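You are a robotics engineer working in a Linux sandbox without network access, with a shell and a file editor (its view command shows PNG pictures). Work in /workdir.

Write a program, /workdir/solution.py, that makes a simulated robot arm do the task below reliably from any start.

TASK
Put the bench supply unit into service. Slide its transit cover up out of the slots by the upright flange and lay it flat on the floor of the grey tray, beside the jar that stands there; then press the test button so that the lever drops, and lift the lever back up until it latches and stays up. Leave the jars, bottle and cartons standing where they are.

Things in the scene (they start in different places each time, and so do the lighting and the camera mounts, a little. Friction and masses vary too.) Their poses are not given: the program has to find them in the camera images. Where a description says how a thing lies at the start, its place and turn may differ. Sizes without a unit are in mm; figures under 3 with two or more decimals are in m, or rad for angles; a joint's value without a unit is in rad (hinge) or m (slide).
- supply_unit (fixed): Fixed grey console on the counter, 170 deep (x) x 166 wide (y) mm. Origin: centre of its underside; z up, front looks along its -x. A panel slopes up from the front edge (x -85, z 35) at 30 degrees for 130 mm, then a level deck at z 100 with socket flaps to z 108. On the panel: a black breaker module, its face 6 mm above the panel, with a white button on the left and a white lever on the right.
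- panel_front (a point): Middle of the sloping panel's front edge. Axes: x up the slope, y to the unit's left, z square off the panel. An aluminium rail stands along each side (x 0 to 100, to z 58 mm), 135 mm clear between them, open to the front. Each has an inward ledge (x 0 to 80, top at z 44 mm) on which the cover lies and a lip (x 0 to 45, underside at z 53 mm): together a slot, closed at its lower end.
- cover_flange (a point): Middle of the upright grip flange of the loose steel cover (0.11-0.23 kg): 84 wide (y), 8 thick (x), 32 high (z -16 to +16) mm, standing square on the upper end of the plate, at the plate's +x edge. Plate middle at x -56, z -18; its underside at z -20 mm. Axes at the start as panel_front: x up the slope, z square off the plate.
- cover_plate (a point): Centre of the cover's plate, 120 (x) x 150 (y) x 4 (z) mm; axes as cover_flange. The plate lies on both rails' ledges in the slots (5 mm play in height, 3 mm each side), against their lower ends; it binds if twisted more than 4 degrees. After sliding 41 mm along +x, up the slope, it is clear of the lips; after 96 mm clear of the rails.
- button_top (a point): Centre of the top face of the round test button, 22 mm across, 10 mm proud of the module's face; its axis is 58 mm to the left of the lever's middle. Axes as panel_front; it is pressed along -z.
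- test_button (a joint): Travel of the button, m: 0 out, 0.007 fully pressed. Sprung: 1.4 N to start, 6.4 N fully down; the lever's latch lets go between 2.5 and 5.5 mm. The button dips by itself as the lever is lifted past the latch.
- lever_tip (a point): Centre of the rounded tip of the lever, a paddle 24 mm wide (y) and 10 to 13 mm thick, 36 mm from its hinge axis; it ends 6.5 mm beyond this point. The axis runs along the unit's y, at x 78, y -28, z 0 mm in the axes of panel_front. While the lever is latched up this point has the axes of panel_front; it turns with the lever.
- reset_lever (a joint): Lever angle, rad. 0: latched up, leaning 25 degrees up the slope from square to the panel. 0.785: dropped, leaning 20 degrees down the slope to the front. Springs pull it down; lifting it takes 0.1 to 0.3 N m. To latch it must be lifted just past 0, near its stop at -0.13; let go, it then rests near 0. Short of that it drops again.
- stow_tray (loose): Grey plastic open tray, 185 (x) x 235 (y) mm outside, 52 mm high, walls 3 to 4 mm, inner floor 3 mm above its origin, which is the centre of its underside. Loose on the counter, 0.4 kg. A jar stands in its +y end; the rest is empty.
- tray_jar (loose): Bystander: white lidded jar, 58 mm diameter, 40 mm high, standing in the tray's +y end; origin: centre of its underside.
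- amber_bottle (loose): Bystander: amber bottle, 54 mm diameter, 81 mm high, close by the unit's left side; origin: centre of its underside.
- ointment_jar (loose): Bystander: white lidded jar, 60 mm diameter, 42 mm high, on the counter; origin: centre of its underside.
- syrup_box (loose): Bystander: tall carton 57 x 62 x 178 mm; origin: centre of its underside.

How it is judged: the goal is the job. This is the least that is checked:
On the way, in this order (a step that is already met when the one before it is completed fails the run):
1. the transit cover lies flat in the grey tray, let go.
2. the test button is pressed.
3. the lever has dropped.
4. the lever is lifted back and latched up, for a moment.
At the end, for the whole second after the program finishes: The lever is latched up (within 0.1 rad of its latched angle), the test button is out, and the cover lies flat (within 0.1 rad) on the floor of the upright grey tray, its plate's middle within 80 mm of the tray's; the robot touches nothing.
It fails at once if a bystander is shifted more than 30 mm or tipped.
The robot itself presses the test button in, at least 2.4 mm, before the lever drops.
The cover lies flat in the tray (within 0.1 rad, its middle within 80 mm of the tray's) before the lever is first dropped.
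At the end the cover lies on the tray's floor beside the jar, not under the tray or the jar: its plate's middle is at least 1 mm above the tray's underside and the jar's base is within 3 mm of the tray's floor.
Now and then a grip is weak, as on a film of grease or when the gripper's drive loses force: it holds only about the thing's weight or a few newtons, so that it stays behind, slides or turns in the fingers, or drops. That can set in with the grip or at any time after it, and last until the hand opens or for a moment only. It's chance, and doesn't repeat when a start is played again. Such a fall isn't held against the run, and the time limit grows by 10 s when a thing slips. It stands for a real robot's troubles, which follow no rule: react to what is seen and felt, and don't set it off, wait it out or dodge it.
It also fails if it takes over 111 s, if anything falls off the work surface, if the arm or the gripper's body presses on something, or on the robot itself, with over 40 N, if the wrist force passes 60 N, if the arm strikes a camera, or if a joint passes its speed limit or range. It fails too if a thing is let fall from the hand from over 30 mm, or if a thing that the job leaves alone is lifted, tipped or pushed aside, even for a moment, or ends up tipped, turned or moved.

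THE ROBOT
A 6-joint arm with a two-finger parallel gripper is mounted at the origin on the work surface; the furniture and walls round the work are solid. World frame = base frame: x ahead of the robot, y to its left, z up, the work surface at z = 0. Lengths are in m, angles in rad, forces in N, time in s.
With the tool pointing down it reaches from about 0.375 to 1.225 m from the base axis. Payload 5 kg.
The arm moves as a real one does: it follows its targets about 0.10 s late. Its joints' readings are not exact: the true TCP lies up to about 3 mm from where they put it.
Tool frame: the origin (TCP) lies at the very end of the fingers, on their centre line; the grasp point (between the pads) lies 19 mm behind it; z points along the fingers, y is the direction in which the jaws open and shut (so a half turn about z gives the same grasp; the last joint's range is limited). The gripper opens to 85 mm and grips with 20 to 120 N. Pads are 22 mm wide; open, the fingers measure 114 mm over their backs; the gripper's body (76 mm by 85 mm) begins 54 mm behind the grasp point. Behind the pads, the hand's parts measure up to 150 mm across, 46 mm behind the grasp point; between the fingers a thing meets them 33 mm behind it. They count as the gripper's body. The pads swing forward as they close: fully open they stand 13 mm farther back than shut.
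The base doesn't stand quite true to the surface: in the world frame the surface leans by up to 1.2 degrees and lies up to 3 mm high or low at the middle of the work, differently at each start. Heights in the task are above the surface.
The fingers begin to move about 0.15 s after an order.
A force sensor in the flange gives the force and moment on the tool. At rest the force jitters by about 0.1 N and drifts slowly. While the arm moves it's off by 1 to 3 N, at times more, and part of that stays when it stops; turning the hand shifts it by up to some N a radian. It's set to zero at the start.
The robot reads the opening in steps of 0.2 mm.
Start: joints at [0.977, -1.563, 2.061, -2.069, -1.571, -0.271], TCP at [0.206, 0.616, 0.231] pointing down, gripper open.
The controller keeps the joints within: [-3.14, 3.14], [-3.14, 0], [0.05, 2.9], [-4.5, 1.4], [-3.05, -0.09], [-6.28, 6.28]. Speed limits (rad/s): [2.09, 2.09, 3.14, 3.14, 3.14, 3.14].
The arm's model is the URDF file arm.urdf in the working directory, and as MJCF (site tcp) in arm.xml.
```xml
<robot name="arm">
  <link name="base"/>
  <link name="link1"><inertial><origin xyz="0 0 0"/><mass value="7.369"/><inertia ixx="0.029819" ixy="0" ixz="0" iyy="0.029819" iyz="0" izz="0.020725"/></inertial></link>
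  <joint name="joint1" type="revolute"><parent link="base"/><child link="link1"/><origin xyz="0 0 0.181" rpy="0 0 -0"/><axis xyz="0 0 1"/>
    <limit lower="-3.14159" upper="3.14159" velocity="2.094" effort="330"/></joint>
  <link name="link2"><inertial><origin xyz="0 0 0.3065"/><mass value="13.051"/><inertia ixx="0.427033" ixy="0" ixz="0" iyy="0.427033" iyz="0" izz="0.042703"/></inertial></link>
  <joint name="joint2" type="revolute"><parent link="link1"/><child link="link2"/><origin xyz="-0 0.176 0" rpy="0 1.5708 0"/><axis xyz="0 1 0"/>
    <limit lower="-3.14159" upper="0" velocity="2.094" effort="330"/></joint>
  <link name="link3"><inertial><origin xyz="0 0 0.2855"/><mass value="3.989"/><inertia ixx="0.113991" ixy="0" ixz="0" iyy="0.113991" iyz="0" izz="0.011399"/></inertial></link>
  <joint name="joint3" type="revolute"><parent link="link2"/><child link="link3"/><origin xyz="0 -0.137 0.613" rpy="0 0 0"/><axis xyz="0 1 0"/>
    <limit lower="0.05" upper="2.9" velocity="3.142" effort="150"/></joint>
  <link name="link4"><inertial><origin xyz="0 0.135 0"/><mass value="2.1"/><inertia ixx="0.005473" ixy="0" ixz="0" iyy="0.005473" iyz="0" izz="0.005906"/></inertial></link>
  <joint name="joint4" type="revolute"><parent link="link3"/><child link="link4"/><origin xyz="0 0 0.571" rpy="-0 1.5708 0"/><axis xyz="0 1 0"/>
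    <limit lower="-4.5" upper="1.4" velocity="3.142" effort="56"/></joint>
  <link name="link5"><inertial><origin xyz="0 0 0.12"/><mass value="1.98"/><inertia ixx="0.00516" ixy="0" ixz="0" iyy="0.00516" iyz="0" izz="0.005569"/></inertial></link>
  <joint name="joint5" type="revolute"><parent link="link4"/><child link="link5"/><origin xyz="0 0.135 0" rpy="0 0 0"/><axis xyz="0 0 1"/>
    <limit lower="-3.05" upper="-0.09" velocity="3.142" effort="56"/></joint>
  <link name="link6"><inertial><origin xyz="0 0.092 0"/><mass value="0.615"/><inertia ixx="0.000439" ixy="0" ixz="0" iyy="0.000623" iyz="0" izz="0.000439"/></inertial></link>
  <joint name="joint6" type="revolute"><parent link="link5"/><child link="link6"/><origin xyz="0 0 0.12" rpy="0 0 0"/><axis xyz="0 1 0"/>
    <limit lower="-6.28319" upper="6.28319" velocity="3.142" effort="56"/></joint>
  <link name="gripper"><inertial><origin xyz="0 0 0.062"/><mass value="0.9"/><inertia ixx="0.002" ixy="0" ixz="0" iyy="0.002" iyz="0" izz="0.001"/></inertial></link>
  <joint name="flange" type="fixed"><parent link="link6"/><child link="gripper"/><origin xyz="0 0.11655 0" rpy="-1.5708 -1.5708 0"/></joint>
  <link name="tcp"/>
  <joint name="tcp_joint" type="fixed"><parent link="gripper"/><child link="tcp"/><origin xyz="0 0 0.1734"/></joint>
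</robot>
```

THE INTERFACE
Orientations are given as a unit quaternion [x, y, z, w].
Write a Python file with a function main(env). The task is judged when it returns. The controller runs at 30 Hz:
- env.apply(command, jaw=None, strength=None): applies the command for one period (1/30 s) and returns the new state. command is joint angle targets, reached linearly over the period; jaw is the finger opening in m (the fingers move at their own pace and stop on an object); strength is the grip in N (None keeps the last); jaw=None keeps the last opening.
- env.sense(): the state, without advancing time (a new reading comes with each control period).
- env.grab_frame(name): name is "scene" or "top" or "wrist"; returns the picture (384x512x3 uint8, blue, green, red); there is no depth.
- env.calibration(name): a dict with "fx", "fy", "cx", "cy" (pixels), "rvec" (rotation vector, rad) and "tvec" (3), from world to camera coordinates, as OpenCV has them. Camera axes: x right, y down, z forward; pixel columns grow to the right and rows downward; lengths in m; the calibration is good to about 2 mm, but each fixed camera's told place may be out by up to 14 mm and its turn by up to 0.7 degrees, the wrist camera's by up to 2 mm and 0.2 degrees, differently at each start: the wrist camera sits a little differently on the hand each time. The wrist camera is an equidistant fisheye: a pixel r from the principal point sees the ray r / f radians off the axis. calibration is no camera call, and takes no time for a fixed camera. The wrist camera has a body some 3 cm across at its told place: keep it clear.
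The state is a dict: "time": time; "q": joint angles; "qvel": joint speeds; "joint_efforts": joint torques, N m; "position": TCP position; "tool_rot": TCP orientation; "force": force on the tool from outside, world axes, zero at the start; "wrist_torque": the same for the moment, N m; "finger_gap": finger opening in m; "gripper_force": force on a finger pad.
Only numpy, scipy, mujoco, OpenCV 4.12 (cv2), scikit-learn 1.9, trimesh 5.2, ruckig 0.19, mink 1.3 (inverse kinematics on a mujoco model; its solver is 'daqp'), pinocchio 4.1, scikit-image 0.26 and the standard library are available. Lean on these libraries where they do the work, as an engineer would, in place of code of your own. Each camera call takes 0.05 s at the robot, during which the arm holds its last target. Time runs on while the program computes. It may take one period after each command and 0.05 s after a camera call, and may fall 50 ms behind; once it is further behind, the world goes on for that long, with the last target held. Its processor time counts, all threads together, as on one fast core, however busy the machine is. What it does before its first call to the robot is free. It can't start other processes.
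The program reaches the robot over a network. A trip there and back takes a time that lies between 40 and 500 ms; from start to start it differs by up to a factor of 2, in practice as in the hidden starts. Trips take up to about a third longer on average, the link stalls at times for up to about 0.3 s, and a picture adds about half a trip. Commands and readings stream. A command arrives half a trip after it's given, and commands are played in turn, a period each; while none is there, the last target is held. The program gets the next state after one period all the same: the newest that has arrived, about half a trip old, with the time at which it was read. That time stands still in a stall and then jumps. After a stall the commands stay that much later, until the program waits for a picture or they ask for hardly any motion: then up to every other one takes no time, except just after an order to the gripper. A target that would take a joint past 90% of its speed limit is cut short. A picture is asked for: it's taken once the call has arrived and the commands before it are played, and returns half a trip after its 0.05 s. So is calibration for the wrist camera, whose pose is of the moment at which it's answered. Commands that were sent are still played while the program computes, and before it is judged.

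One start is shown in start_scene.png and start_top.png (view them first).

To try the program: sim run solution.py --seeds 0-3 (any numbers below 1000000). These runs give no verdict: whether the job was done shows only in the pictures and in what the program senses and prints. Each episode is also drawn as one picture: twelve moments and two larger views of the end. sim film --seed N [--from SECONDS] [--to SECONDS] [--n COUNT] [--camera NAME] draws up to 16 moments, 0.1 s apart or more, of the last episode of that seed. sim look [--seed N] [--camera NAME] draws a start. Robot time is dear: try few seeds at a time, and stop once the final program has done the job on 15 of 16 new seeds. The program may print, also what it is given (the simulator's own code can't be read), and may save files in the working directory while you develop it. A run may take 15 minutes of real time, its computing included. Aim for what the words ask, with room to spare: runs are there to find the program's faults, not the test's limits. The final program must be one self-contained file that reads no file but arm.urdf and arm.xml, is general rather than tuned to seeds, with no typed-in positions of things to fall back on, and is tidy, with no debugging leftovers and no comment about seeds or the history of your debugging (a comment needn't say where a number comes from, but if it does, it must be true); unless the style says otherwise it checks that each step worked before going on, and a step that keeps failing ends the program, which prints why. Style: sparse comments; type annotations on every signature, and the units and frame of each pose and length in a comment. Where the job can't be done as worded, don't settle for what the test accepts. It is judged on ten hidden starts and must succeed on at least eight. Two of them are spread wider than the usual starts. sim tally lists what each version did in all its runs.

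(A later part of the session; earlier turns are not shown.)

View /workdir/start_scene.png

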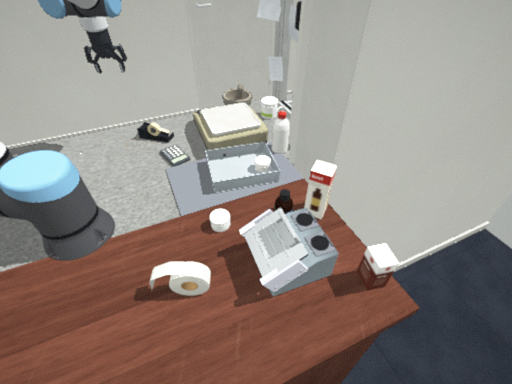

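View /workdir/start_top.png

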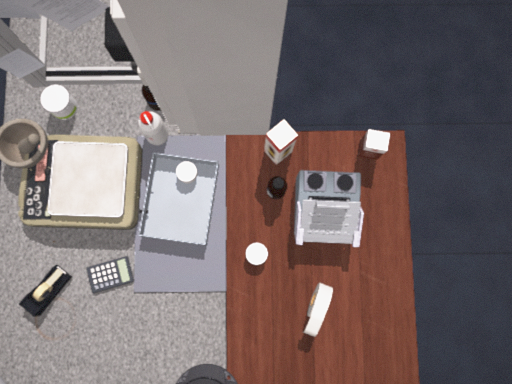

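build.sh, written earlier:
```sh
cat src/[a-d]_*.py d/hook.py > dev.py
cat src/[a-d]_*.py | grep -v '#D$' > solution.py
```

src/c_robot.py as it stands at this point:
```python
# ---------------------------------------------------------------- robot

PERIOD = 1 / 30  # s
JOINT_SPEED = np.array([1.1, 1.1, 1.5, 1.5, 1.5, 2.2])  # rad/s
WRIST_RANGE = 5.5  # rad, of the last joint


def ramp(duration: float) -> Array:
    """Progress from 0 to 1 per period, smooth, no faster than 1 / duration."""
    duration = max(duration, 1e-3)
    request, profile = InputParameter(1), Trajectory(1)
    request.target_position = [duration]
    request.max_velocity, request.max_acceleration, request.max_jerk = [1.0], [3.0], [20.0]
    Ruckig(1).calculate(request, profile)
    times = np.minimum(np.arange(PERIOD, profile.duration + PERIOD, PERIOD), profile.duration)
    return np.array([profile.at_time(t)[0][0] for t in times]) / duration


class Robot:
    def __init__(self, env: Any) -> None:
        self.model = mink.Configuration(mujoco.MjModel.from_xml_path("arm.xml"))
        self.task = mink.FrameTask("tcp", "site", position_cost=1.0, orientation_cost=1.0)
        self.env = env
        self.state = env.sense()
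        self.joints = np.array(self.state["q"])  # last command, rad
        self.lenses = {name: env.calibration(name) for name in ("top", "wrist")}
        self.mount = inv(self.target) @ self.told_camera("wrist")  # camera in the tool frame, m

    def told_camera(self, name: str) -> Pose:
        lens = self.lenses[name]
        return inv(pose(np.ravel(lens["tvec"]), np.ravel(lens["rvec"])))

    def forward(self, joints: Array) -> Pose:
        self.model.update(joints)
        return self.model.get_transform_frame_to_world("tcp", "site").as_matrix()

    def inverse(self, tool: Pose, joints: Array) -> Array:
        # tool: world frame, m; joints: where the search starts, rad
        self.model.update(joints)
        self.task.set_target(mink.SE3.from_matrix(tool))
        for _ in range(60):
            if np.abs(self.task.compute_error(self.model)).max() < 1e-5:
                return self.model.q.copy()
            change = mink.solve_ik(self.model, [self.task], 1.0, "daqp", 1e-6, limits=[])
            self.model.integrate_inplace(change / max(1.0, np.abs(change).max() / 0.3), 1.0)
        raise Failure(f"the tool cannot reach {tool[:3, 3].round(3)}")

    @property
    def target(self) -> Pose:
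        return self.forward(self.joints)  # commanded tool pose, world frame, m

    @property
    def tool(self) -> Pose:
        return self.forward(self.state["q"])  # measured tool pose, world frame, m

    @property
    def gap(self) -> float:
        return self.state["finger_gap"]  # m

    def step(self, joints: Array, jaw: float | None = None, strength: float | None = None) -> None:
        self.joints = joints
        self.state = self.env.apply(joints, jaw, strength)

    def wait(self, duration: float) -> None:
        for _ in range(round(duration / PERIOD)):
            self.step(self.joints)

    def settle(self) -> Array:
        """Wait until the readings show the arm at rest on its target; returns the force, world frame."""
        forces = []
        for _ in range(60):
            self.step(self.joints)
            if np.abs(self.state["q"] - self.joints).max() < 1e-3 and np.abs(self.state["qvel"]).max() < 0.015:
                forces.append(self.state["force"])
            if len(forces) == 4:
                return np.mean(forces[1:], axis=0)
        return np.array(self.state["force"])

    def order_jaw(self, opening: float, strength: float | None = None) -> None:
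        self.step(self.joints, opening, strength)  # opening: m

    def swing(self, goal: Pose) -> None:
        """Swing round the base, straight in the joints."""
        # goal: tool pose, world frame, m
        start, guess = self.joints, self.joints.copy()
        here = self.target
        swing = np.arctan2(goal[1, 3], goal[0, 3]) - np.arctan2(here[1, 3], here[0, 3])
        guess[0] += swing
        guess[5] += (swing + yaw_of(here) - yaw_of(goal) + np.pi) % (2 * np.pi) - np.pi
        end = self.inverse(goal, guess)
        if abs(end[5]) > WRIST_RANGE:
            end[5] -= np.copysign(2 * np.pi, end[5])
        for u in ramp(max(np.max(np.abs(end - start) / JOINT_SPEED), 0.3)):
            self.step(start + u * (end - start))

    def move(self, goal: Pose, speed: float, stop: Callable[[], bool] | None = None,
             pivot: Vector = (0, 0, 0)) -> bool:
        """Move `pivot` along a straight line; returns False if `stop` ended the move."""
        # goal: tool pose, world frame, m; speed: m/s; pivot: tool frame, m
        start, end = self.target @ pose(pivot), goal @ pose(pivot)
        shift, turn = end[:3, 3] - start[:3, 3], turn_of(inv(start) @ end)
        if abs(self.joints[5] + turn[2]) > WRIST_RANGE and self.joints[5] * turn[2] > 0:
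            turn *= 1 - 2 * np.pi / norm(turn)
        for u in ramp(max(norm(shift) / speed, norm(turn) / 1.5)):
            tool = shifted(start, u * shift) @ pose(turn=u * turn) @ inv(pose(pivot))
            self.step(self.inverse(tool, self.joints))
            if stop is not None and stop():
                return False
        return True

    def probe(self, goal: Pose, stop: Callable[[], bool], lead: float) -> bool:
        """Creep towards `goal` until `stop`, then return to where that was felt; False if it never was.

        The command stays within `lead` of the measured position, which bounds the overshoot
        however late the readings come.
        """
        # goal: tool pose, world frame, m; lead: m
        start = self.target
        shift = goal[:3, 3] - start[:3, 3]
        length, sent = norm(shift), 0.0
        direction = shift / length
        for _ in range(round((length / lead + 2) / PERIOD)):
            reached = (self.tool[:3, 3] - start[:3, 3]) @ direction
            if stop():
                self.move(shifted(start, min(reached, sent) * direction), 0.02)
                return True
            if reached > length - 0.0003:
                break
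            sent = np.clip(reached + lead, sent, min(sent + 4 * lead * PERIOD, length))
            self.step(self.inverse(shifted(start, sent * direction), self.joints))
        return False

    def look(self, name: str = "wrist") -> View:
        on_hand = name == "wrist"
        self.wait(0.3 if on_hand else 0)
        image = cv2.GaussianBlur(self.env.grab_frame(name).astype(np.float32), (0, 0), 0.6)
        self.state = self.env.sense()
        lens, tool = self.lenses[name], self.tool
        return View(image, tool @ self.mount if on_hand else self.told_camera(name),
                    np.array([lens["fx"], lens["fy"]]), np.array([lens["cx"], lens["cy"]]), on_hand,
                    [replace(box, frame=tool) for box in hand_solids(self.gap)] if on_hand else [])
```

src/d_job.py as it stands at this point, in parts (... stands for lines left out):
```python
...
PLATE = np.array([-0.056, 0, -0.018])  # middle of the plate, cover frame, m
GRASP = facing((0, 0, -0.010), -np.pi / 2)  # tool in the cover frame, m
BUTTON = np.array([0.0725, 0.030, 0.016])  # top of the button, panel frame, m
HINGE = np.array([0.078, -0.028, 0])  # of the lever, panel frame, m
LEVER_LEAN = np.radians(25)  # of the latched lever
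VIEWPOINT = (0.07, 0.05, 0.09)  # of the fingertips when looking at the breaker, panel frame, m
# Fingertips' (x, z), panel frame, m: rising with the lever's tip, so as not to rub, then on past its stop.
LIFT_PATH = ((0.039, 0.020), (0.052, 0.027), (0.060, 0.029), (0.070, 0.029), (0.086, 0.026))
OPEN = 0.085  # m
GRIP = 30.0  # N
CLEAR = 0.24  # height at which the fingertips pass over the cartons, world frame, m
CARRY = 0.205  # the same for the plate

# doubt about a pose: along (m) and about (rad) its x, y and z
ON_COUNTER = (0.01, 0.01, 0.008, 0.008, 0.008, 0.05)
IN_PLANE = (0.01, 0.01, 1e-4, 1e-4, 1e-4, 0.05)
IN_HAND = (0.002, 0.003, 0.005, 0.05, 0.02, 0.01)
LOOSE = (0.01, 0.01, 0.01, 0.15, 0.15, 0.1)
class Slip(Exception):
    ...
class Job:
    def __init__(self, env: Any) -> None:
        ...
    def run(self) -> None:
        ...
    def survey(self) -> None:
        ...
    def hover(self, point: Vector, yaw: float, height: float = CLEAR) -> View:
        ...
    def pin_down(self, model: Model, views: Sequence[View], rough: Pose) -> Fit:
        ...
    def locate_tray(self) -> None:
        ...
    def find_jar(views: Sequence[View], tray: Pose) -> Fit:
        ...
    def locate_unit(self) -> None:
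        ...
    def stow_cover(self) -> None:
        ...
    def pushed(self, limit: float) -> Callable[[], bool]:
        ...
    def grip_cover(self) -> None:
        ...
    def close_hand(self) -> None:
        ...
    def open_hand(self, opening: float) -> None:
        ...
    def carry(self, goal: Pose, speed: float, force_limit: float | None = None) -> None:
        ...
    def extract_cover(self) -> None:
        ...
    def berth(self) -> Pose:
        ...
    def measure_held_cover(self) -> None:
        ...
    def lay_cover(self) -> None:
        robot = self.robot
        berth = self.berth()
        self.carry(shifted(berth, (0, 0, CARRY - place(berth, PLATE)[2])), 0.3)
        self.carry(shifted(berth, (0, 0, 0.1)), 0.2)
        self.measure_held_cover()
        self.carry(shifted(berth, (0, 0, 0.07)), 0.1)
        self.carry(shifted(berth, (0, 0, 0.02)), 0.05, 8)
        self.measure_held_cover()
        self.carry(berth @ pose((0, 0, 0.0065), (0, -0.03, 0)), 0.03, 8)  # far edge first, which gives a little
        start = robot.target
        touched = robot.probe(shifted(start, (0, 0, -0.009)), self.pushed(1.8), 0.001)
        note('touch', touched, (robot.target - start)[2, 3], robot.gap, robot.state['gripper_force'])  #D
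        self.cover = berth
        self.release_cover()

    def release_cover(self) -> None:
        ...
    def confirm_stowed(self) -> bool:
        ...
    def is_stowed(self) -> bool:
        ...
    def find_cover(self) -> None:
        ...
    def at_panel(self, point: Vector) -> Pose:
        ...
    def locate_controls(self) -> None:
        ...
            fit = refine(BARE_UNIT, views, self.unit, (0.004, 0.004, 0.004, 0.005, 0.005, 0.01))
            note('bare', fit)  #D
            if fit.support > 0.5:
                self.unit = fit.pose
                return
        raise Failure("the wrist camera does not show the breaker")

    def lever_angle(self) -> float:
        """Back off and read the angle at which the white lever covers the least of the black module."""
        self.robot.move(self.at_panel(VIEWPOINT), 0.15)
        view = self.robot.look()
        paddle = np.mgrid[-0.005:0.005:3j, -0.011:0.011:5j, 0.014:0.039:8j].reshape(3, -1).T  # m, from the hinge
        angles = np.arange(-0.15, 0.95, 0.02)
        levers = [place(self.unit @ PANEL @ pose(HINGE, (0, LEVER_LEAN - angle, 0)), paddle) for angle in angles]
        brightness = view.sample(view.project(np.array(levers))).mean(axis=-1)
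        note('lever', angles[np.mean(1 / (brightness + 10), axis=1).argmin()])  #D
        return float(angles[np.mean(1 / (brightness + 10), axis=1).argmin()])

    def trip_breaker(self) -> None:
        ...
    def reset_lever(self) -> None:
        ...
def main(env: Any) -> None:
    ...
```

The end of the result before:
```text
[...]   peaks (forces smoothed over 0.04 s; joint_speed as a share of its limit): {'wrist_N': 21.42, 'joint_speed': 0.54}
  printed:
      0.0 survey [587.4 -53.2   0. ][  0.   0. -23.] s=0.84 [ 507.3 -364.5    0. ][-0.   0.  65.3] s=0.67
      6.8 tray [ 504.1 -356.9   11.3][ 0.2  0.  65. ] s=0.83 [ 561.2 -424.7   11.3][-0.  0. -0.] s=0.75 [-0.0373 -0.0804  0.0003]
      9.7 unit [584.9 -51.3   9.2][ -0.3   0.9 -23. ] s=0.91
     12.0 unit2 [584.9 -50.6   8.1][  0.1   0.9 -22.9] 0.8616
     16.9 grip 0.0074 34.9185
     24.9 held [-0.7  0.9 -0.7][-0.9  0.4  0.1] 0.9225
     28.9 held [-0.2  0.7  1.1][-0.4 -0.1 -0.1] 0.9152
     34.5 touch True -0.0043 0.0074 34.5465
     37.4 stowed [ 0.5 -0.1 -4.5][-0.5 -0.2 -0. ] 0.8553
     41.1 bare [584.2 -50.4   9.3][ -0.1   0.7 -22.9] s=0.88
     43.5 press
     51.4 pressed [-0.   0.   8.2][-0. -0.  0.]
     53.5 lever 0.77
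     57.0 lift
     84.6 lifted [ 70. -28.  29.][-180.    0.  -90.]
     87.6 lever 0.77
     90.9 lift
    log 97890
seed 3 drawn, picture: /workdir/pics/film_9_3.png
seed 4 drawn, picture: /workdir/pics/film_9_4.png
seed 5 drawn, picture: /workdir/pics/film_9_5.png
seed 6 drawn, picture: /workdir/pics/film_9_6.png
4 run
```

```bash
cd /workdir; python -c "
exec(open('d/vis.py').read())
L,V=load(45152);ptrace(L,54,82,10);ptrace(L,44.2,49,6);W=V[-2:]
print()
L,V=load(54346);ptrace(L,50,60,8);ptrace(L,40.6,45,6);tile([v.image.astype('u1') for v in W+V[-2:]],2)"
```

View /workdir/d/m.png

```text
54.14 [ 39. -28.  20.] [0. 0. 0.] 0.0 0.0
54.47 [ 39. -28.  20.] [-0.1  0.1  0.1] 0.0 0.0
54.78 [ 39. -28.  20.] [-0.2 -0.1  0. ] 0.0 0.0
55.10 [ 40.1 -28.   20.6] [ 0.2  0.2 -0.5] 0.0 0.0
55.38 [ 43.6 -28.   22.5] [-0.1  0.  -0.3] 0.0 0.0
55.78 [ 49.7 -27.8  25.8] [-2.7  0.  -1.9] -0.0 1.5
56.12 [ 51.7 -27.8  26.8] [-2.4 -0.1 -2. ] -0.0 1.4
56.44 [ 54.2 -27.8  27.5] [-3.2  0.1 -1.8] -0.0 1.7
56.78 [ 58.5 -27.8  28.5] [-3.3 -0.5 -1.8] -0.0 1.5
57.12 [ 59.8 -27.8  28.8] [-3.2  0.2 -1. ] -0.0 1.5
57.48 [ 63.9 -27.9  28.8] [-9.5 -0.4  4. ] -0.0 5.3
57.76 [ 68.1 -27.9  28.7] [-4.8 -2.  -1. ] -0.0 2.1
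58.11 [ 69.5 -27.8  28.8] [-4.4 -0.9 -1.2] -0.0 2.1
58.47 [ 69.5 -27.8  28.8] [-4.5 -0.8 -1.1] -0.0 2.1
58.83 [ 69.8 -27.8  28.7] [-5.  -0.4 -0.2] -0.0 2.5
59.15 [ 70.1 -27.9  28.7] [-3.1  0.2 -0.7] -0.0 1.6
59.46 [ 70.3 -27.8  28.7] [-3.   0.3 -0.7] -0.0 1.7
59.83 [ 70.6 -27.8  28.6] [-4.1 -0.2 -0.3] -0.0 2.1
60.16 [ 70.7 -27.9  28.6] [-4.1 -0.3 -0.3] -0.0 2.1
60.48 [ 71.2 -27.8  28.6] [-2.7 -0.  -0.5] -0.0 1.2
60.79 [ 71.3 -27.8  28.6] [-2.8  0.2 -0.3] -0.0 1.3
61.13 [ 71.6 -27.8  28.5] [-3.8  0.1 -0.2] -0.0 1.6
61.48 [ 71.8 -27.8  28.5] [-3.3 -0.4 -0.6] -0.0 1.3
61.80 [ 72.1 -27.8  28.4] [-3.  -0.2 -1. ] -0.0 1.3
62.15 [ 72.3 -27.8  28.4] [-2.5  0.3 -0.6] -0.0 1.0
62.42 [ 72.7 -27.8  28.3] [-2.4  0.3 -0.3] -0.0 1.1
62.83 [ 73.  -27.8  28.2] [-3.   0.7  0.7] -0.0 1.5
63.14 [ 73.2 -27.8  28.2] [-3.7  0.3  1.2] -0.0 1.8
63.49 [ 73.5 -27.8  28.1] [-4.   0.2  1. ] -0.0 2.1
63.81 [ 73.7 -27.8  28.1] [-4.1  0.   0.9] -0.0 2.0
64.12 [ 74.  -27.8  28. ] [-4.1 -0.1  0.4] -0.0 2.0
64.47 [ 74.2 -27.8  27.9] [-3.9 -0.2  0.3] -0.0 2.0
64.80 [ 74.4 -27.8  27.9] [-3.9 -0.2 -0.1] -0.0 2.0
65.14 [ 74.7 -27.8  27.8] [-4.1 -0.4 -0.5] -0.0 2.0
65.48 [ 74.8 -27.8  27.8] [-4.2  0.1 -0.4] -0.0 2.0
65.79 [ 75.  -27.8  27.8] [-4.3 -0.5 -0.9] -0.0 2.0
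66.08 [ 75.1 -27.8  27.7] [-4.2 -0.1 -1. ] -0.0 2.0
66.48 [ 75.4 -27.8  27.7] [-4.7 -0.4 -1.4] -0.0 2.0
66.76 [ 75.5 -27.8  27.6] [-4.5 -0.1 -1.6] -0.0 2.0
67.09 [ 75.7 -27.8  27.6] [-4.4 -0.5 -1.5] -0.0 2.1
67.49 [ 75.8 -27.8  27.6] [-4.6 -0.6 -1.8] -0.0 2.1
67.77 [ 76.  -27.8  27.5] [-4.7 -0.4 -1.5] -0.0 2.1
68.11 [ 76.1 -27.7  27.5] [-4.6 -0.5 -1.5] -0.0 2.1
68.45 [ 76.3 -27.7  27.5] [-4.9 -0.4 -1.1] -0.0 2.1
68.75 [ 76.4 -27.7  27.4] [-4.7 -0.8 -1.4] -0.0 2.1
69.17 [ 76.6 -27.7  27.4] [-5.1 -0.7 -1.6] -0.0 2.1
69.39 [ 76.7 -27.7  27.4] [-5.  -0.3 -1. ] -0.0 2.1
69.79 [ 76.9 -27.7  27.3] [-4.8 -0.7 -1.3] -0.0 2.1
70.03 [ 77.  -27.7  27.3] [-4.8 -0.4 -1.1] -0.0 2.2
70.42 [ 77.2 -27.7  27.3] [-5.  -0.5 -1.8] -0.0 2.2
70.74 [ 77.3 -27.7  27.3] [-4.6 -0.4 -1.5] -0.0 2.2
71.10 [ 77.5 -27.7  27.2] [-4.6 -0.8 -1.7] -0.0 2.2
71.46 [ 77.6 -27.7  27.2] [-4.6 -0.7 -1.7] -0.0 2.2
71.83 [ 77.7 -27.7  27.2] [-4.8 -0.6 -1.3] -0.0 2.2
72.16 [ 77.9 -27.7  27.1] [-5.2 -0.1 -1.6] -0.0 2.2
72.48 [ 78.  -27.7  27.1] [-5.  -0.8 -1.4] -0.0 2.2
72.81 [ 78.1 -27.7  27.1] [-5.8 -0.5 -0.6] -0.0 2.6
73.16 [ 78.2 -27.7  27. ] [-6.8 -0.7  0.4] -0.0 3.5
73.37 [ 78.2 -27.7  27. ] [-6.8 -0.9  0.5] -0.0 3.6
73.83 [ 78.3 -27.7  27. ] [-7.9 -0.8  1.1] -0.0 4.2
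74.15 [ 78.3 -27.7  27. ] [-8.4 -0.9  1.6] -0.0 4.4
74.47 [ 78.3 -27.7  27. ] [-8.3 -0.7  1.7] -0.0 4.5
74.80 [ 78.3 -27.7  27. ] [-8.5 -0.8  2. ] -0.0 4.7
75.16 [ 78.3 -27.7  27. ] [-8.6 -0.6  1.8] -0.0 4.7
75.44 [ 78.3 -27.7  27. ] [-8.8 -0.9  2.1] -0.0 4.8
75.77 [ 78.3 -27.7  27. ] [-8.7 -0.9  2.3] -0.0 4.8
76.03 [ 78.3 -27.7  27. ] [-9.  -0.8  2.4] -0.0 4.8
76.40 [ 78.3 -27.7  27. ] [-9.  -0.7  2.2] -0.0 4.8
76.79 [ 78.3 -27.7  27. ] [-8.8 -0.6  2. ] -0.0 4.8
77.13 [ 78.3 -27.7  27. ] [-9.3 -0.8  2.5] -0.0 4.8
77.49 [ 78.3 -27.7  27. ] [-9.1 -0.8  2.4] -0.0 4.8
77.83 [ 78.3 -27.7  27. ] [-9.1 -1.   2.2] -0.0 4.8
78.12 [ 78.3 -27.7  27. ] [-8.9 -0.9  2.3] -0.0 4.8
78.49 [ 78.3 -27.7  27. ] [-9.  -0.7  2.5] -0.0 4.8
78.83 [ 78.3 -27.7  27. ] [-8.8 -0.6  2.4] -0.0 4.8
79.14 [ 78.3 -27.7  27. ] [-9.1 -0.9  2.4] -0.0 4.8
79.47 [ 78.3 -27.7  27. ] [-9.1 -0.8  2.3] -0.0 4.8
79.78 [ 78.3 -27.7  27. ] [-9.  -0.6  2.5] -0.0 4.8
80.16 [ 78.3 -27.7  27. ] [-9.  -0.7  2.5] -0.0 4.8
80.46 [ 78.3 -27.7  27. ] [-9.  -0.8  2.3] -0.0 4.8
80.74 [ 78.3 -27.7  27. ] [-9.  -0.9  2.4] -0.0 4.8
81.10 [ 78.  -27.8  27.1] [-4.5 -0.7  0. ] -0.0 2.2
81.46 [ 70.6 -28.   28.1] [ 0.8  0.4 -0.6] -0.0 0.0
81.80 [ 61.9 -28.   28.8] [ 0.8 -0.2  0.2] -0.0 0.0
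44.22 [72.5 30.  22. ] [0. 0. 0.] 0.0 0.0
44.42 [72.5 30.  22. ] [ 0.   0.1 -0.1] 0.0 0.0
44.58 [72.5 30.  22. ] [0.1 0.4 0.3] 0.0 0.0
44.83 [72.5 30.  22. ] [ 0.1  0.4 -0. ] 0.0 0.0
45.02 [72.5 30.  21.9] [-0.2  0.1  0.2] 0.0 0.0
45.20 [72.5 30.  21. ] [-0.5 -0.2  0.5] 0.0 0.0
45.35 [72.5 30.  19.6] [ 0.1 -0.8  0.4] 0.0 0.0
45.59 [72.5 30.  17.3] [-0.6  1.8  5.2] 0.0 2.4
45.83 [72.5 30.  14.9] [-0.4  0.9  5.2] 0.0 2.1
46.05 [72.5 30.  13.2] [-1.3  0.9  5.5] 0.0 2.4
46.21 [72.5 30.  12.7] [-1.5  1.1  5.7] 0.0 2.5
46.41 [72.5 30.  12.6] [-1.5  0.9  5.6] 0.0 2.6
46.60 [72.5 30.  12.6] [-1.8  1.1  5.6] 0.0 2.6
46.76 [72.5 30.  12.3] [-1.3  1.4  5.7] 0.0 2.7
47.04 [72.5 30.  12. ] [-1.4  1.4  6.1] 0.0 2.8
47.22 [72.5 30.  12. ] [-1.4  1.5  5.7] 0.0 2.8
47.44 [72.5 30.  11.7] [-1.4  1.3  6.1] 0.0 2.9
47.64 [72.5 30.  11.5] [-1.6  1.   6.7] 0.0 3.0
47.75 [72.5 30.  11.5] [-1.4  1.   6.8] 0.0 3.0
48.02 [72.5 30.  11.2] [-1.1  1.3  7. ] 0.0 3.0
48.23 [72.5 30.  11. ] [-2.2  2.   8.7] 0.0 4.2
48.38 [72.5 30.  11. ] [-2.2  2.   8.8] 0.0 4.3
48.51 [72.5 30.  10.9] [-2.5  3.2 12.7] 0.0 6.3
48.83 [72.6 29.9 10.7] [-4.5  6.  22.2] 0.0 10.9

50.04 [ 39. -28.  20.] [0. 0. 0.] 0.0 0.0
50.31 [ 39. -28.  20.] [ 0.2 -0.   0.1] 0.0 0.0
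50.53 [ 39. -28.  20.] [0.2 0.2 0.1] 0.0 0.0
50.88 [ 42.  -28.   21.6] [-0.2  0.4 -1.1] 0.0 0.0
51.05 [ 44.9 -28.   23.2] [-2.1 -0.2 -2.9] -0.0 1.3
51.42 [ 50.1 -27.8  26.1] [-3.7  0.5 -2.4] -0.0 1.3
51.61 [ 51.5 -27.9  26.8] [-3.3  0.9 -2.1] -0.0 1.3
51.95 [ 53.  -27.8  27.2] [-4.  -0.1 -1.3] -0.0 1.6
52.21 [ 57.  -27.8  28.2] [-3.7 -0.1 -2. ] -0.0 1.4
52.48 [ 59.5 -27.8  28.8] [-3.2  0.1 -2.6] -0.0 1.4
52.73 [ 59.8 -27.8  28.8] [-3.6  0.2 -1.6] -0.0 1.6
53.01 [ 63.  -27.9  28.9] [-8.6 -0.8  5. ] -0.0 4.9
53.23 [ 66.6 -27.9  28.8] [-10.7  -2.1   8.3] -0.0 6.5
53.55 [ 68.9 -27.9  28.7] [-12.1  -3.4   6.7] -0.0 7.2
53.80 [ 68.9 -27.9  28.7] [-12.2  -3.1   7. ] -0.0 7.1
54.00 [ 68.9 -27.9  28.7] [-12.3  -3.1   6.9] -0.0 7.1
54.33 [ 68.9 -27.9  28.7] [-12.   -2.8   6.9] -0.0 7.1
54.61 [ 68.9 -27.9  28.7] [-11.9  -3.    7. ] -0.0 7.1
54.84 [ 68.9 -27.9  28.7] [-12.3  -3.1   7.1] -0.0 7.1
55.14 [ 68.9 -27.9  28.7] [-12.1  -3.    7. ] -0.0 7.1
55.40 [ 68.9 -27.9  28.7] [-12.5  -2.9   7.1] -0.0 7.1
55.68 [ 68.9 -27.9  28.7] [-12.2  -3.    7. ] -0.0 7.1
55.90 [ 68.9 -27.9  28.7] [-12.2  -3.    7. ] -0.0 7.1
56.22 [ 68.9 -27.9  28.7] [-12.3  -3.2   7. ] -0.0 7.1
56.47 [ 68.9 -27.9  28.7] [-12.3  -3.2   7.1] -0.0 7.1
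56.68 [ 68.9 -27.9  28.7] [-12.1  -3.2   7.1] -0.0 7.1
56.96 [ 68.9 -27.9  28.7] [-12.4  -3.1   6.8] -0.0 7.1
57.28 [ 68.9 -27.9  28.7] [-12.3  -3.1   7. ] -0.0 7.1
57.55 [ 68.9 -27.9  28.7] [-12.2  -3.2   7.1] -0.0 7.1
57.82 [ 68.9 -27.9  28.7] [-12.2  -2.8   7. ] -0.0 7.1
58.07 [ 68.9 -27.9  28.7] [-12.4  -3.1   7. ] -0.0 7.1
58.35 [ 68.9 -27.9  28.7] [-12.3  -3.    7.1] -0.0 7.1
58.61 [ 68.9 -27.9  28.7] [-12.1  -3.1   7.4] -0.0 7.1
58.85 [ 68.9 -27.9  28.7] [-12.2  -3.1   7.1] -0.0 7.1
59.13 [ 68.9 -27.9  28.7] [-12.4  -3.2   7.2] -0.0 7.1
59.40 [ 68.9 -27.9  28.7] [-12.   -3.    7.1] -0.0 7.1
59.62 [ 68.9 -27.9  28.7] [-12.2  -3.1   7.2] -0.0 7.1
59.94 [ 68.9 -27.9  28.7] [-12.4  -3.1   6.9] -0.0 7.1
40.62 [72.5 30.  22. ] [0. 0. 0.] 0.0 0.0
40.80 [72.5 30.  22. ] [-0.2 -0.2  0.1] 0.0 0.0
41.05 [72.5 30.  22. ] [-0.2 -0.3  0.3] 0.0 0.0
41.23 [72.5 30.  21.9] [-0.  -0.1  0.3] 0.0 0.0
41.45 [72.5 30.  20.7] [-0.3  0.1  0.8] 0.0 0.0
41.64 [72.5 30.  19.4] [-0.6  0.1 -0.1] 0.0 0.0
41.83 [72.5 30.  17.6] [-0.2 -0.2  0.5] 0.0 0.0
42.06 [72.5 30.  15.3] [-1.9  0.4  6.3] -0.0 3.0
42.25 [72.5 30.  13.5] [-1.1  0.2  3.2] -0.0 1.6
42.45 [72.5 30.  12.6] [-1.5 -0.1  4.6] -0.0 2.3
42.63 [72.5 30.  12.6] [-1.4  0.2  5. ] -0.0 2.3
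42.83 [72.5 30.  12.3] [-1.5  0.1  5.3] -0.0 2.4
43.05 [72.5 30.  12. ] [-1.4  0.5  4.9] -0.0 2.5
43.26 [72.5 30.  11.9] [-1.6  0.3  5.5] 0.0 2.6
43.44 [72.5 30.  11.5] [-1.5  0.6  5.2] 0.0 2.7
43.64 [72.5 30.  11.4] [-1.8  0.4  5.5] 0.0 2.7
43.77 [72.5 30.  11.1] [-1.7  0.4  5.8] 0.0 2.8
44.06 [72.5 30.  10.8] [-1.8  0.3  6.1] 0.0 2.9
44.25 [72.5 30.  10.5] [-1.6  0.3  6. ] 0.0 3.0
44.42 [72.5 30.  10.3] [-1.2 -0.1  6.2] 0.0 3.1
44.65 [72.6 30.  10.1] [-3.1  0.7 15. ] 0.0 7.3
44.86 [72.6 30.   9.9] [-4.9  1.5 23.1] 0.0 11.5
```

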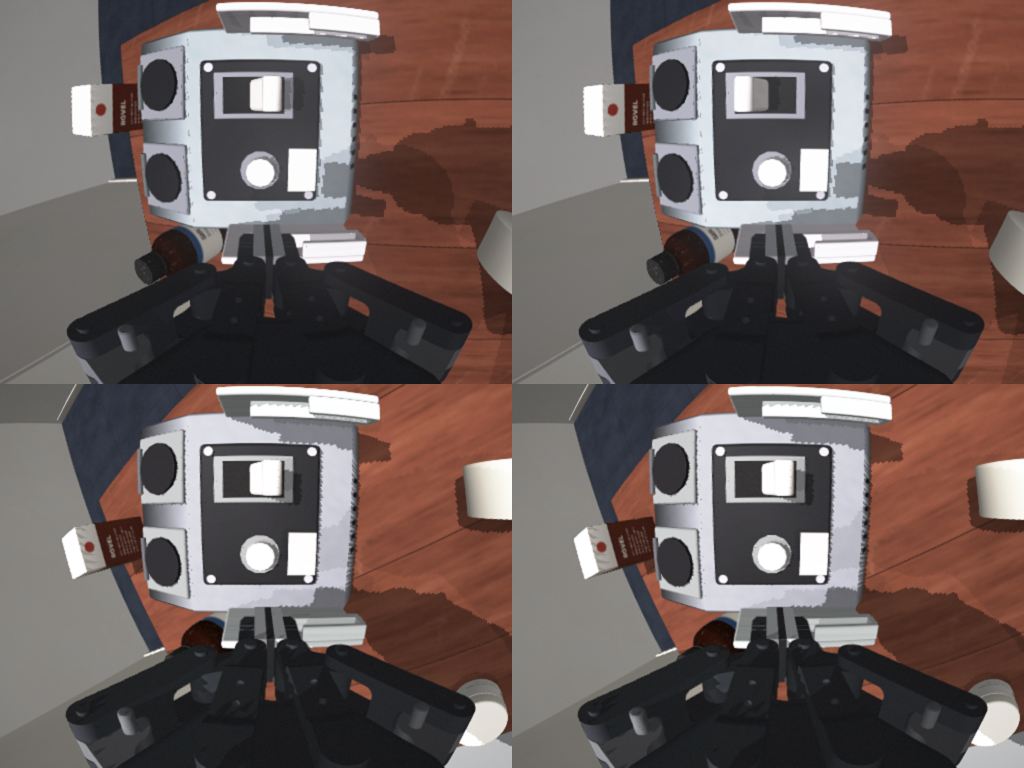

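```bash
cd /workdir; python - <<'E'
s=open('src/c_robot.py').read()
a=s.index("    def probe(");b=s.index("    def look(")
s=s[:a]+'''    def probe(self, goal: Pose, stop: Callable[[], bool], lead: float) -> bool:
        """Creep towards `goal` until `stop` or until held up; returns False if neither happened.

        The command stays within `lead` of the measured position, which bounds the force
        however late the readings come.
        """
        # goal: tool pose, world frame, m; lead: m
        start = self.target
        shift = goal[:3, 3] - start[:3, 3]
        length = norm(shift)
        direction = shift / length
        sent = [0.0]  # m along the way, per period
        while True:
            reached = (self.tool[:3, 3] - start[:3, 3]) @ direction
            if stop() or (len(sent) > 40 and sent[-1] - sent[-40] < 0.1 * lead):
                self.move(shifted(start, min(reached, sent[-1]) * direction), 0.02)
                return True
            if reached > length - 0.0003:
                return False
            sent.append(np.clip(reached + lead, sent[-1], min(sent[-1] + 3 * lead * PERIOD, length)))
            self.step(self.inverse(shifted(start, sent[-1] * direction), self.joints))

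'''+s[b:]
open('src/c_robot.py','w').write(s)
s=open('src/d_job.py').read()
a=s.index("    def lever_angle");b=s.index("def main(")
s=s[:a]+'''    def lever_is_up(self) -> bool:
        """Back off and see which of its two resting places the white lever fills."""
        self.robot.move(self.at_panel(VIEWPOINT), 0.15)
        view = self.robot.look()
        paddle = np.mgrid[-0.004:0.004:3j, -0.01:0.01:5j, 0.02:0.038:7j].reshape(3, -1).T  # m, from the hinge
        levers = [place(self.unit @ PANEL @ pose(HINGE, (0, LEVER_LEAN - angle, 0)), paddle) for angle in (0, 0.785)]
        up, dropped = np.percentile(view.sample(view.project(np.array(levers))).mean(axis=-1), 15, axis=1)
        note('lever', up, dropped)  #D
        return up > dropped

    def trip_breaker(self) -> None:
        robot = self.robot
        for attempt in range(3):
            robot.move(self.at_panel(BUTTON + (0, 0, 0.005)), 0.15)
            rest = robot.settle()
            axis = (self.unit @ PANEL)[:3, 2]

            def load() -> float:
                return (robot.state["force"] - rest) @ axis  # N

            robot.move(self.at_panel(BUTTON - (0, 0, 0.007)), 0.006, lambda: load() > 1.5 + attempt)
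            touch = robot.tool
            note('press', inv(self.at_panel(BUTTON)) @ touch)  #D
            robot.move(touch @ pose((0, 0, 0.0045)), 0.01, lambda: load() > 12)
            robot.probe(touch @ pose((0, 0, 0.0066 + 0.003 * attempt)), lambda: load() > 9, 0.0006)
            note('pressed', inv(self.at_panel(BUTTON)) @ robot.target, load())  #D
            robot.move(self.at_panel(BUTTON + (0, 0, 0.015)), 0.06)
            if not self.lever_is_up():
                return
        raise Failure("pressing the button does not drop the lever")

    def reset_lever(self) -> None:
        robot = self.robot
        path = [self.at_panel((x, HINGE[1], z)) for x, z in LIFT_PATH]
        for attempt in range(3):
            robot.move(path[0] @ pose((0, 0, -0.04)), 0.15)
            robot.move(path[0], 0.08)
            rest = robot.settle()

            def load() -> float:
                return norm(robot.state["force"] - rest)  # N

            note('lift')  #D
            if all(robot.move(point, 0.02, lambda: load() > 28) for point in path[1:-1]):
                robot.probe(path[-1], lambda: load() > 15 + 4 * attempt, 0.0022 + 0.0004 * attempt)
            note('lifted', inv(self.unit @ PANEL) @ robot.target)  #D
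            robot.move(path[2], 0.03)
            robot.move(path[2] @ pose((0, 0, -0.03)), 0.1)
            if self.lever_is_up():
                return
        raise Failure("the lever does not stay up")


'''+s[b:]
s=s.replace("((0.039, 0.020), (0.052, 0.027), (0.060, 0.029), (0.070, 0.029), (0.086, 0.026))","((0.038, 0.016), (0.051, 0.023), (0.059, 0.025), (0.070, 0.0245), (0.086, 0.021))")
s=s.replace("self.pushed(1.8), 0.001)","self.pushed(1.8), 0.0012)").replace("(0, 0, -0.009)","(0, 0, -0.011)")
open('src/d_job.py','w').write(s)
E
sh build.sh; sim run dev.py --seeds 5,7,8 | grep -v "carry True" | tee d/out.txt;  python -c "
exec(open('d/vis.py').read())
import re
for k in re.findall(r'log (\d+)',open('d/out.txt').read()):
  L,V=load(k);t=[x[0] for x in L['notes'] if x[2][0] in('lift','lifted')]
  if t: ptrace(L,t[0]+.8,t[1]+.5,5);print()"
```

```text
seed 5: ran (58.2 s, 1.77 s of it while the program computed)
  peaks (forces smoothed over 0.04 s; joint_speed as a share of its limit): {'wrist_N': 16.83, 'joint_speed': 0.53}
  printed:
      0.0 survey [ 467.  -393.3   -0. ][  0.    0.  -31.9] s=0.90 [523.3  44.2   0. ][ 0.  -0.   3.2] s=0.67
      6.0 tray [522.9  44.9   9.3][ 0.4 -0.2  3.9] s=0.78 [554.4 127.1   9.3][0. 0. 0.] s=0.69 [ 0.0371  0.0798 -0.0007]
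      9.0 unit [ 4.676e+02 -3.959e+02  4.000e-01][  0.3   0.7 -31.3] s=0.91
     11.1 unit2 [ 4.676e+02 -3.954e+02 -1.000e-01][  0.5   0.9 -31.4] 0.9089
     15.2 grip 0.0074 34.8162
     23.2 held [-0.1  0.6  0.5][ 0.1 -0.3 -0.1] 0.8834
     26.8 held [-0.   0.6  0.4][ 0.1 -0.3 -0.3] 0.9146
     31.8 touch True -0.006 0.0074 34.8944
     34.6 stowed [-0.8  0.3 -6.3][ 0.1 -0.6  0.3] 0.8992
     38.4 bare [ 4.678e+02 -3.951e+02  1.000e-01][  0.6   0.8 -31.4] s=0.88
     41.6 press [ 0.  -0.  -1.1][ 0.  0. -0.]
     44.2 pressed [ 0.  -0.   5.5][ 0.  0. -0.] 5.6571
     46.4 lever 53.3592 251.83957
     49.4 lift
     53.3 lifted [ 66.8 -28.   25.2][-180.   -0.  -90.]
     56.2 lever 135.0589 37.20952
    Done: the cover is in the tray and the lever is latched up
    log 54346
seed 7: ran (63.05 s, 1.85 s of it while the program computed)
  peaks (forces smoothed over 0.04 s; joint_speed as a share of its limit): {'wrist_N': 26.64, 'joint_speed': 0.53}
  printed:
      0.0 survey [ 519.9 -447.2    0. ][  0.   -0.  -16.6] s=0.94 [573.9  56.2   0. ][ 0.  -0.  11.8] s=0.58
      6.1 tray [571.2  54.   10. ][ 0.3 -0.8 11.4] s=0.67 [551.1 128.6  10. ][-0.  0. -0.] s=0.74 [-0.0049  0.077  -0.0003]
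      9.4 unit [ 514.4 -447.4    3.7][  0.2   0.1 -16.6] s=0.87
     11.4 unit2 [ 514.6 -446.4    3. ][  0.7  -0.  -16.5] 0.8372
     15.9 grip 0.0074 34.7064
     24.1 held [ 0.5  0.6 -1.3][-0.3  0.4  0.2] 0.8869
     27.7 held [ 0.7  0.7 -1.1][-0.1  0.4 -0. ] 0.8929
     31.9 touch True -0.0032 0.0074 34.4266
     34.8 stowed [ 1.4  0.7 -1.8][0.  0.3 0.2] 0.7389
     38.5 bare [ 514.3 -445.9    3.5][  0.7  -0.1 -16.6] s=0.87
     42.3 press [ 0.  -0.   0.2][ 0.  0. -0.]
     45.6 pressed [ 0.  -0.   6.8][ 0.  0. -0.] 5.819
     47.7 lever 56.41704 254.09059
     50.9 lift
     57.7 lifted [ 77.3 -28.   22.9][-180.   -0.  -90.]
     61.0 lever 151.69368 40.838444
    Done: the cover is in the tray and the lever is latched up
    log 2070
seed 8: ran (72.9 s, 2.15 s of it while the program computed)
  peaks (forces smoothed over 0.04 s; joint_speed as a share of its limit): {'wrist_N': 29.36, 'joint_speed': 0.73}
  printed:
      0.0 survey [ 552.  -102.5    0. ][ -0.    0.  -24.1] s=0.85 [ 519.5 -441.8    0. ][  0.    0.  171.8] s=0.68
      6.9 tray [ 519.1 -433.2    8.5][  0.3   0.5 172. ] s=0.76 [ 498.8 -350.3    8.5][0. 0. 0.] s=0.60 [ 0.0316 -0.0793  0.0008]
      9.9 unit [549.5 -97.3   6.3][ -0.3   0.4 -23.5] s=0.90
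     12.0 unit2 [549.2 -96.8   5.5][ -0.1   0.5 -23.4] 0.8749
     16.4 grip 0.0074 34.9247
     24.3 held [ 0.8  1.2 -0.8][-0.6  0.4 -0. ] 0.9272
     28.0 held [ 0.8  1.2 -0.9][-0.6  0.5 -0.1] 0.9281
     32.6 touch True -0.0048 0.0074 34.8568
     35.6 stowed [ 0.   0.9 -2.7][-0.7 -0.5  0.2] 0.8113
     39.0 bare [548.9 -96.8   6.7][ -0.3   0.4 -23.6] s=0.89
     42.9 press [-0.  -0.   0.2][ 0. -0. -0.]
     45.7 pressed [-0.  -0.   6.8][ 0. -0. -0.] 5.561
     47.8 lever 52.315838 229.27571
     51.0 lift
     55.0 lifted [ 65.2 -28.   25.5][-180.   -0.  -90.]
     57.8 lever 52.221462 229.75102
     61.0 lift
     67.5 lifted [ 77.4 -28.   22.9][-180.   -0.  -90.]
     70.9 lever 135.84413 51.62684
    Done: the cover is in the tray and the lever is latched up
    log 36142
seed 5 drawn, picture: /workdir/pics/film_12_5.png
seed 7 drawn, picture: /workdir/pics/film_12_7.png
seed 8 drawn, picture: /workdir/pics/film_12_8.png
3 run
50.33 [ 42.7 -28.   18.6] [0. 0. 0.] 0.0 0.0
50.48 [ 45.1 -27.9  19.9] [-2.8  0.  -1.8] -0.0 1.3
50.70 [ 48.5 -27.9  21.7] [-2.9 -0.3 -2.1] -0.0 1.4
50.88 [ 50.2 -27.8  22.7] [-2.6 -0.7 -2.4] -0.0 1.4
51.04 [ 50.6 -27.8  22.9] [-2.7 -0.3 -2.8] -0.0 1.3
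51.19 [ 50.8 -27.8  22.9] [-3.2 -0.5 -1.8] -0.0 1.5
51.32 [ 51.7 -27.8  23.1] [-3.6 -0.3 -0. ] -0.0 1.8
51.47 [ 53.  -27.8  23.5] [-4.9 -0.4  1.7] -0.0 2.2
51.63 [ 55.8 -27.9  24.2] [-3.8  0.4  2.9] -0.0 2.2
51.88 [ 58.4 -27.9  24.8] [-3.5 -0.4 -0.8] -0.0 1.8
52.01 [ 58.6 -27.9  24.9] [-3.5 -0.5 -0.9] -0.0 1.8
52.20 [ 59.5 -27.9  24.8] [-4.2 -0.8  2.6] -0.0 2.1
52.36 [ 61.7 -27.9  24.8] [-6.5 -1.   5.1] -0.0 3.5
52.54 [ 64.8 -27.9  24.5] [-10.5  -2.   11. ] -0.0 5.7
52.68 [ 67.3 -27.8  24.4] [-5.3  2.8  0.3] -0.0 3.0
52.88 [ 69.4 -27.8  24.4] [-1.   0.3 -0.7] -0.0 0.8
53.03 [ 70.  -28.   24.5] [ 0.1 -0.2 -0.1] -0.0 0.0
53.18 [ 69.7 -28.   24.6] [ 0.5 -0.4  0.2] -0.0 0.0
53.38 [ 68.2 -28.   24.9] [1.2 0.1 0.5] -0.0 0.0
53.54 [ 67.  -28.   25.2] [ 0.8 -0.3  0.6] -0.0 0.0
53.67 [ 66.8 -28.   25.2] [ 1.1 -0.2  0.6] -0.0 0.0

51.87 [ 43.  -28.   18.7] [0. 0. 0.] 0.0 0.0
52.05 [ 45.9 -27.9  20.3] [-2.7 -1.5 -1.4] -0.0 1.4
52.20 [ 48.4 -27.9  21.6] [-3.6 -0.1 -2.1] -0.0 1.4
52.38 [ 50.  -27.8  22.5] [-3.3 -0.4 -1.3] -0.0 1.4
52.51 [ 50.6 -27.8  22.8] [-2.9 -0.5 -1.9] -0.0 1.4
52.62 [ 50.6 -27.8  22.8] [-3.  -0.5 -1.6] -0.0 1.4
52.85 [ 51.1 -27.8  23. ] [-3.6 -0.2 -1.5] -0.0 1.6
53.01 [ 52.9 -27.8  23.4] [-4.1 -0.1  0.1] -0.0 1.9
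53.19 [ 56.  -27.8  24.2] [-4.1  0.4 -0.5] -0.0 1.8
53.38 [ 58.1 -27.8  24.7] [-4.1 -0.2 -2. ] -0.0 1.7
53.54 [ 58.6 -27.8  24.8] [-4.  -0.4 -1.7] -0.0 1.7
53.69 [ 58.6 -27.8  24.8] [-4.3 -0.7 -1.2] -0.0 1.7
53.88 [ 60.  -27.9  24.8] [-5.   0.   1.9] -0.0 2.3
53.98 [ 61.3 -27.9  24.7] [-8.4 -0.3  5.4] -0.0 4.3
54.19 [ 65.2 -28.   24.6] [-11.9  -0.8   9.7] -0.0 6.5
54.38 [ 68.4 -27.7  24.3] [-3.7  0.4 -0.7] -0.0 1.6
54.49 [ 69.4 -27.8  24.4] [-2.6  0.3 -0.1] -0.0 0.8
54.71 [ 70.  -28.   24.5] [-0.6 -0.2  0.6] -0.0 0.0
54.82 [ 70.1 -28.   24.5] [-0.7 -0.3  0.1] -0.0 0.0
55.02 [ 71.2 -28.   24.2] [-2.1 -0.6  0.9] -0.0 1.0
55.17 [ 71.7 -28.   24. ] [-3.2 -0.2  2. ] -0.0 1.7
55.33 [ 71.9 -28.   24. ] [-3.8 -0.1  2.6] -0.0 2.0
55.52 [ 72.5 -28.   23.8] [-4.1  0.   2.9] -0.0 2.2
55.70 [ 73.5 -28.   23.6] [-3.9 -0.3  2. ] -0.0 2.2
55.87 [ 73.8 -28.   23.5] [-4.  -0.4  1.9] -0.0 2.2
56.03 [ 74.2 -28.   23.4] [-4.7 -0.6  1.4] -0.0 2.2
56.21 [ 75.1 -27.9  23.2] [-5.3 -1.4  0.4] -0.0 2.2
56.38 [ 75.5 -27.9  23. ] [-5.  -1.4  0.3] -0.0 2.2
56.53 [ 75.9 -27.9  22.9] [-5.4 -1.8 -0.4] -0.0 2.2
56.67 [ 76.4 -27.9  22.8] [-5.9 -1.2 -0.5] -0.0 2.3
56.82 [ 76.9 -27.9  22.6] [-9.1 -1.8  2.2] -0.0 4.4
56.95 [ 77.  -27.9  22.5] [-11.7  -1.6   4.8] -0.0 6.1
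57.21 [ 77.4 -27.8  22.3] [-18.9  -1.7  12.7] -0.0 10.9
57.38 [ 77.5 -27.8  22.2] [-20.3  -1.4  14.2] -0.0 12.0
57.53 [ 77.6 -27.8  22.2] [-21.6  -1.6  15.9] -0.0 12.9
57.72 [ 77.4 -27.9  22.2] [-19.7  -1.7  13.8] -0.0 11.7
57.85 [ 77.1 -27.9  22.4] [-13.2  -1.8   7.4] -0.0 7.3
58.05 [ 76.7 -27.9  22.7] [-7.1 -2.2  0.4] -0.0 3.0

51.91 [ 41.7 -28.   18. ] [0. 0. 0.] 0.0 0.0
52.10 [ 44.7 -28.   19.7] [-3.2 -0.2 -2.3] -0.0 1.4
52.17 [ 45.8 -27.9  20.3] [-3.1 -0.9 -2.5] -0.0 1.4
52.36 [ 48.8 -27.9  22. ] [-3.3 -0.5 -2.2] -0.0 1.4
52.60 [ 50.5 -27.9  22.9] [-3.5 -0.1 -1.9] -0.0 1.4
52.70 [ 50.5 -27.9  22.9] [-3.5 -0.1 -1.8] -0.0 1.4
52.88 [ 51.2 -27.9  23.1] [-4.4  0.1 -1.4] -0.0 1.7
52.98 [ 52.3 -27.9  23.3] [-4.  -0.7 -1. ] -0.0 1.9
53.24 [ 56.2 -27.9  24.3] [-3.9 -0.1 -2.5] -0.0 1.8
53.43 [ 57.3 -27.9  24.6] [-3.9 -0.2 -2.6] -0.0 1.7
53.59 [ 58.3 -27.9  24.8] [-4.2 -0.  -2.1] -0.0 1.7
53.73 [ 58.5 -27.9  24.8] [-4.3 -0.1 -1.7] -0.0 1.7
53.93 [ 59.9 -27.9  24.8] [-5.6 -1.2  1.5] -0.0 2.3
54.08 [ 61.8 -27.9  24.7] [-10.1  -2.    8.3] -0.0 5.0
54.26 [ 65.  -27.9  24.5] [-11.6  -2.7  11.3] -0.0 6.5
54.42 [ 67.  -27.8  24.2] [-14.   -0.4   4. ] -0.0 6.9
54.58 [ 68.9 -27.9  24.3] [-5.3  0.2 -1.8] -0.0 1.9
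54.72 [ 69.2 -27.9  24.3] [-5.5  0.1 -2. ] -0.0 1.9
54.92 [ 68.4 -27.9  24.6] [-3.4 -0.1 -0.7] -0.0 1.0
55.09 [ 66.7 -28.   25.1] [-3.9 -0.5 -0.2] -0.0 1.7
55.24 [ 64.8 -27.9  25.3] [-5.4 -0.4 -1.1] -0.0 2.3
55.40 [ 64.4 -27.9  25.3] [-5.7 -0.8 -1.4] -0.0 2.2
```

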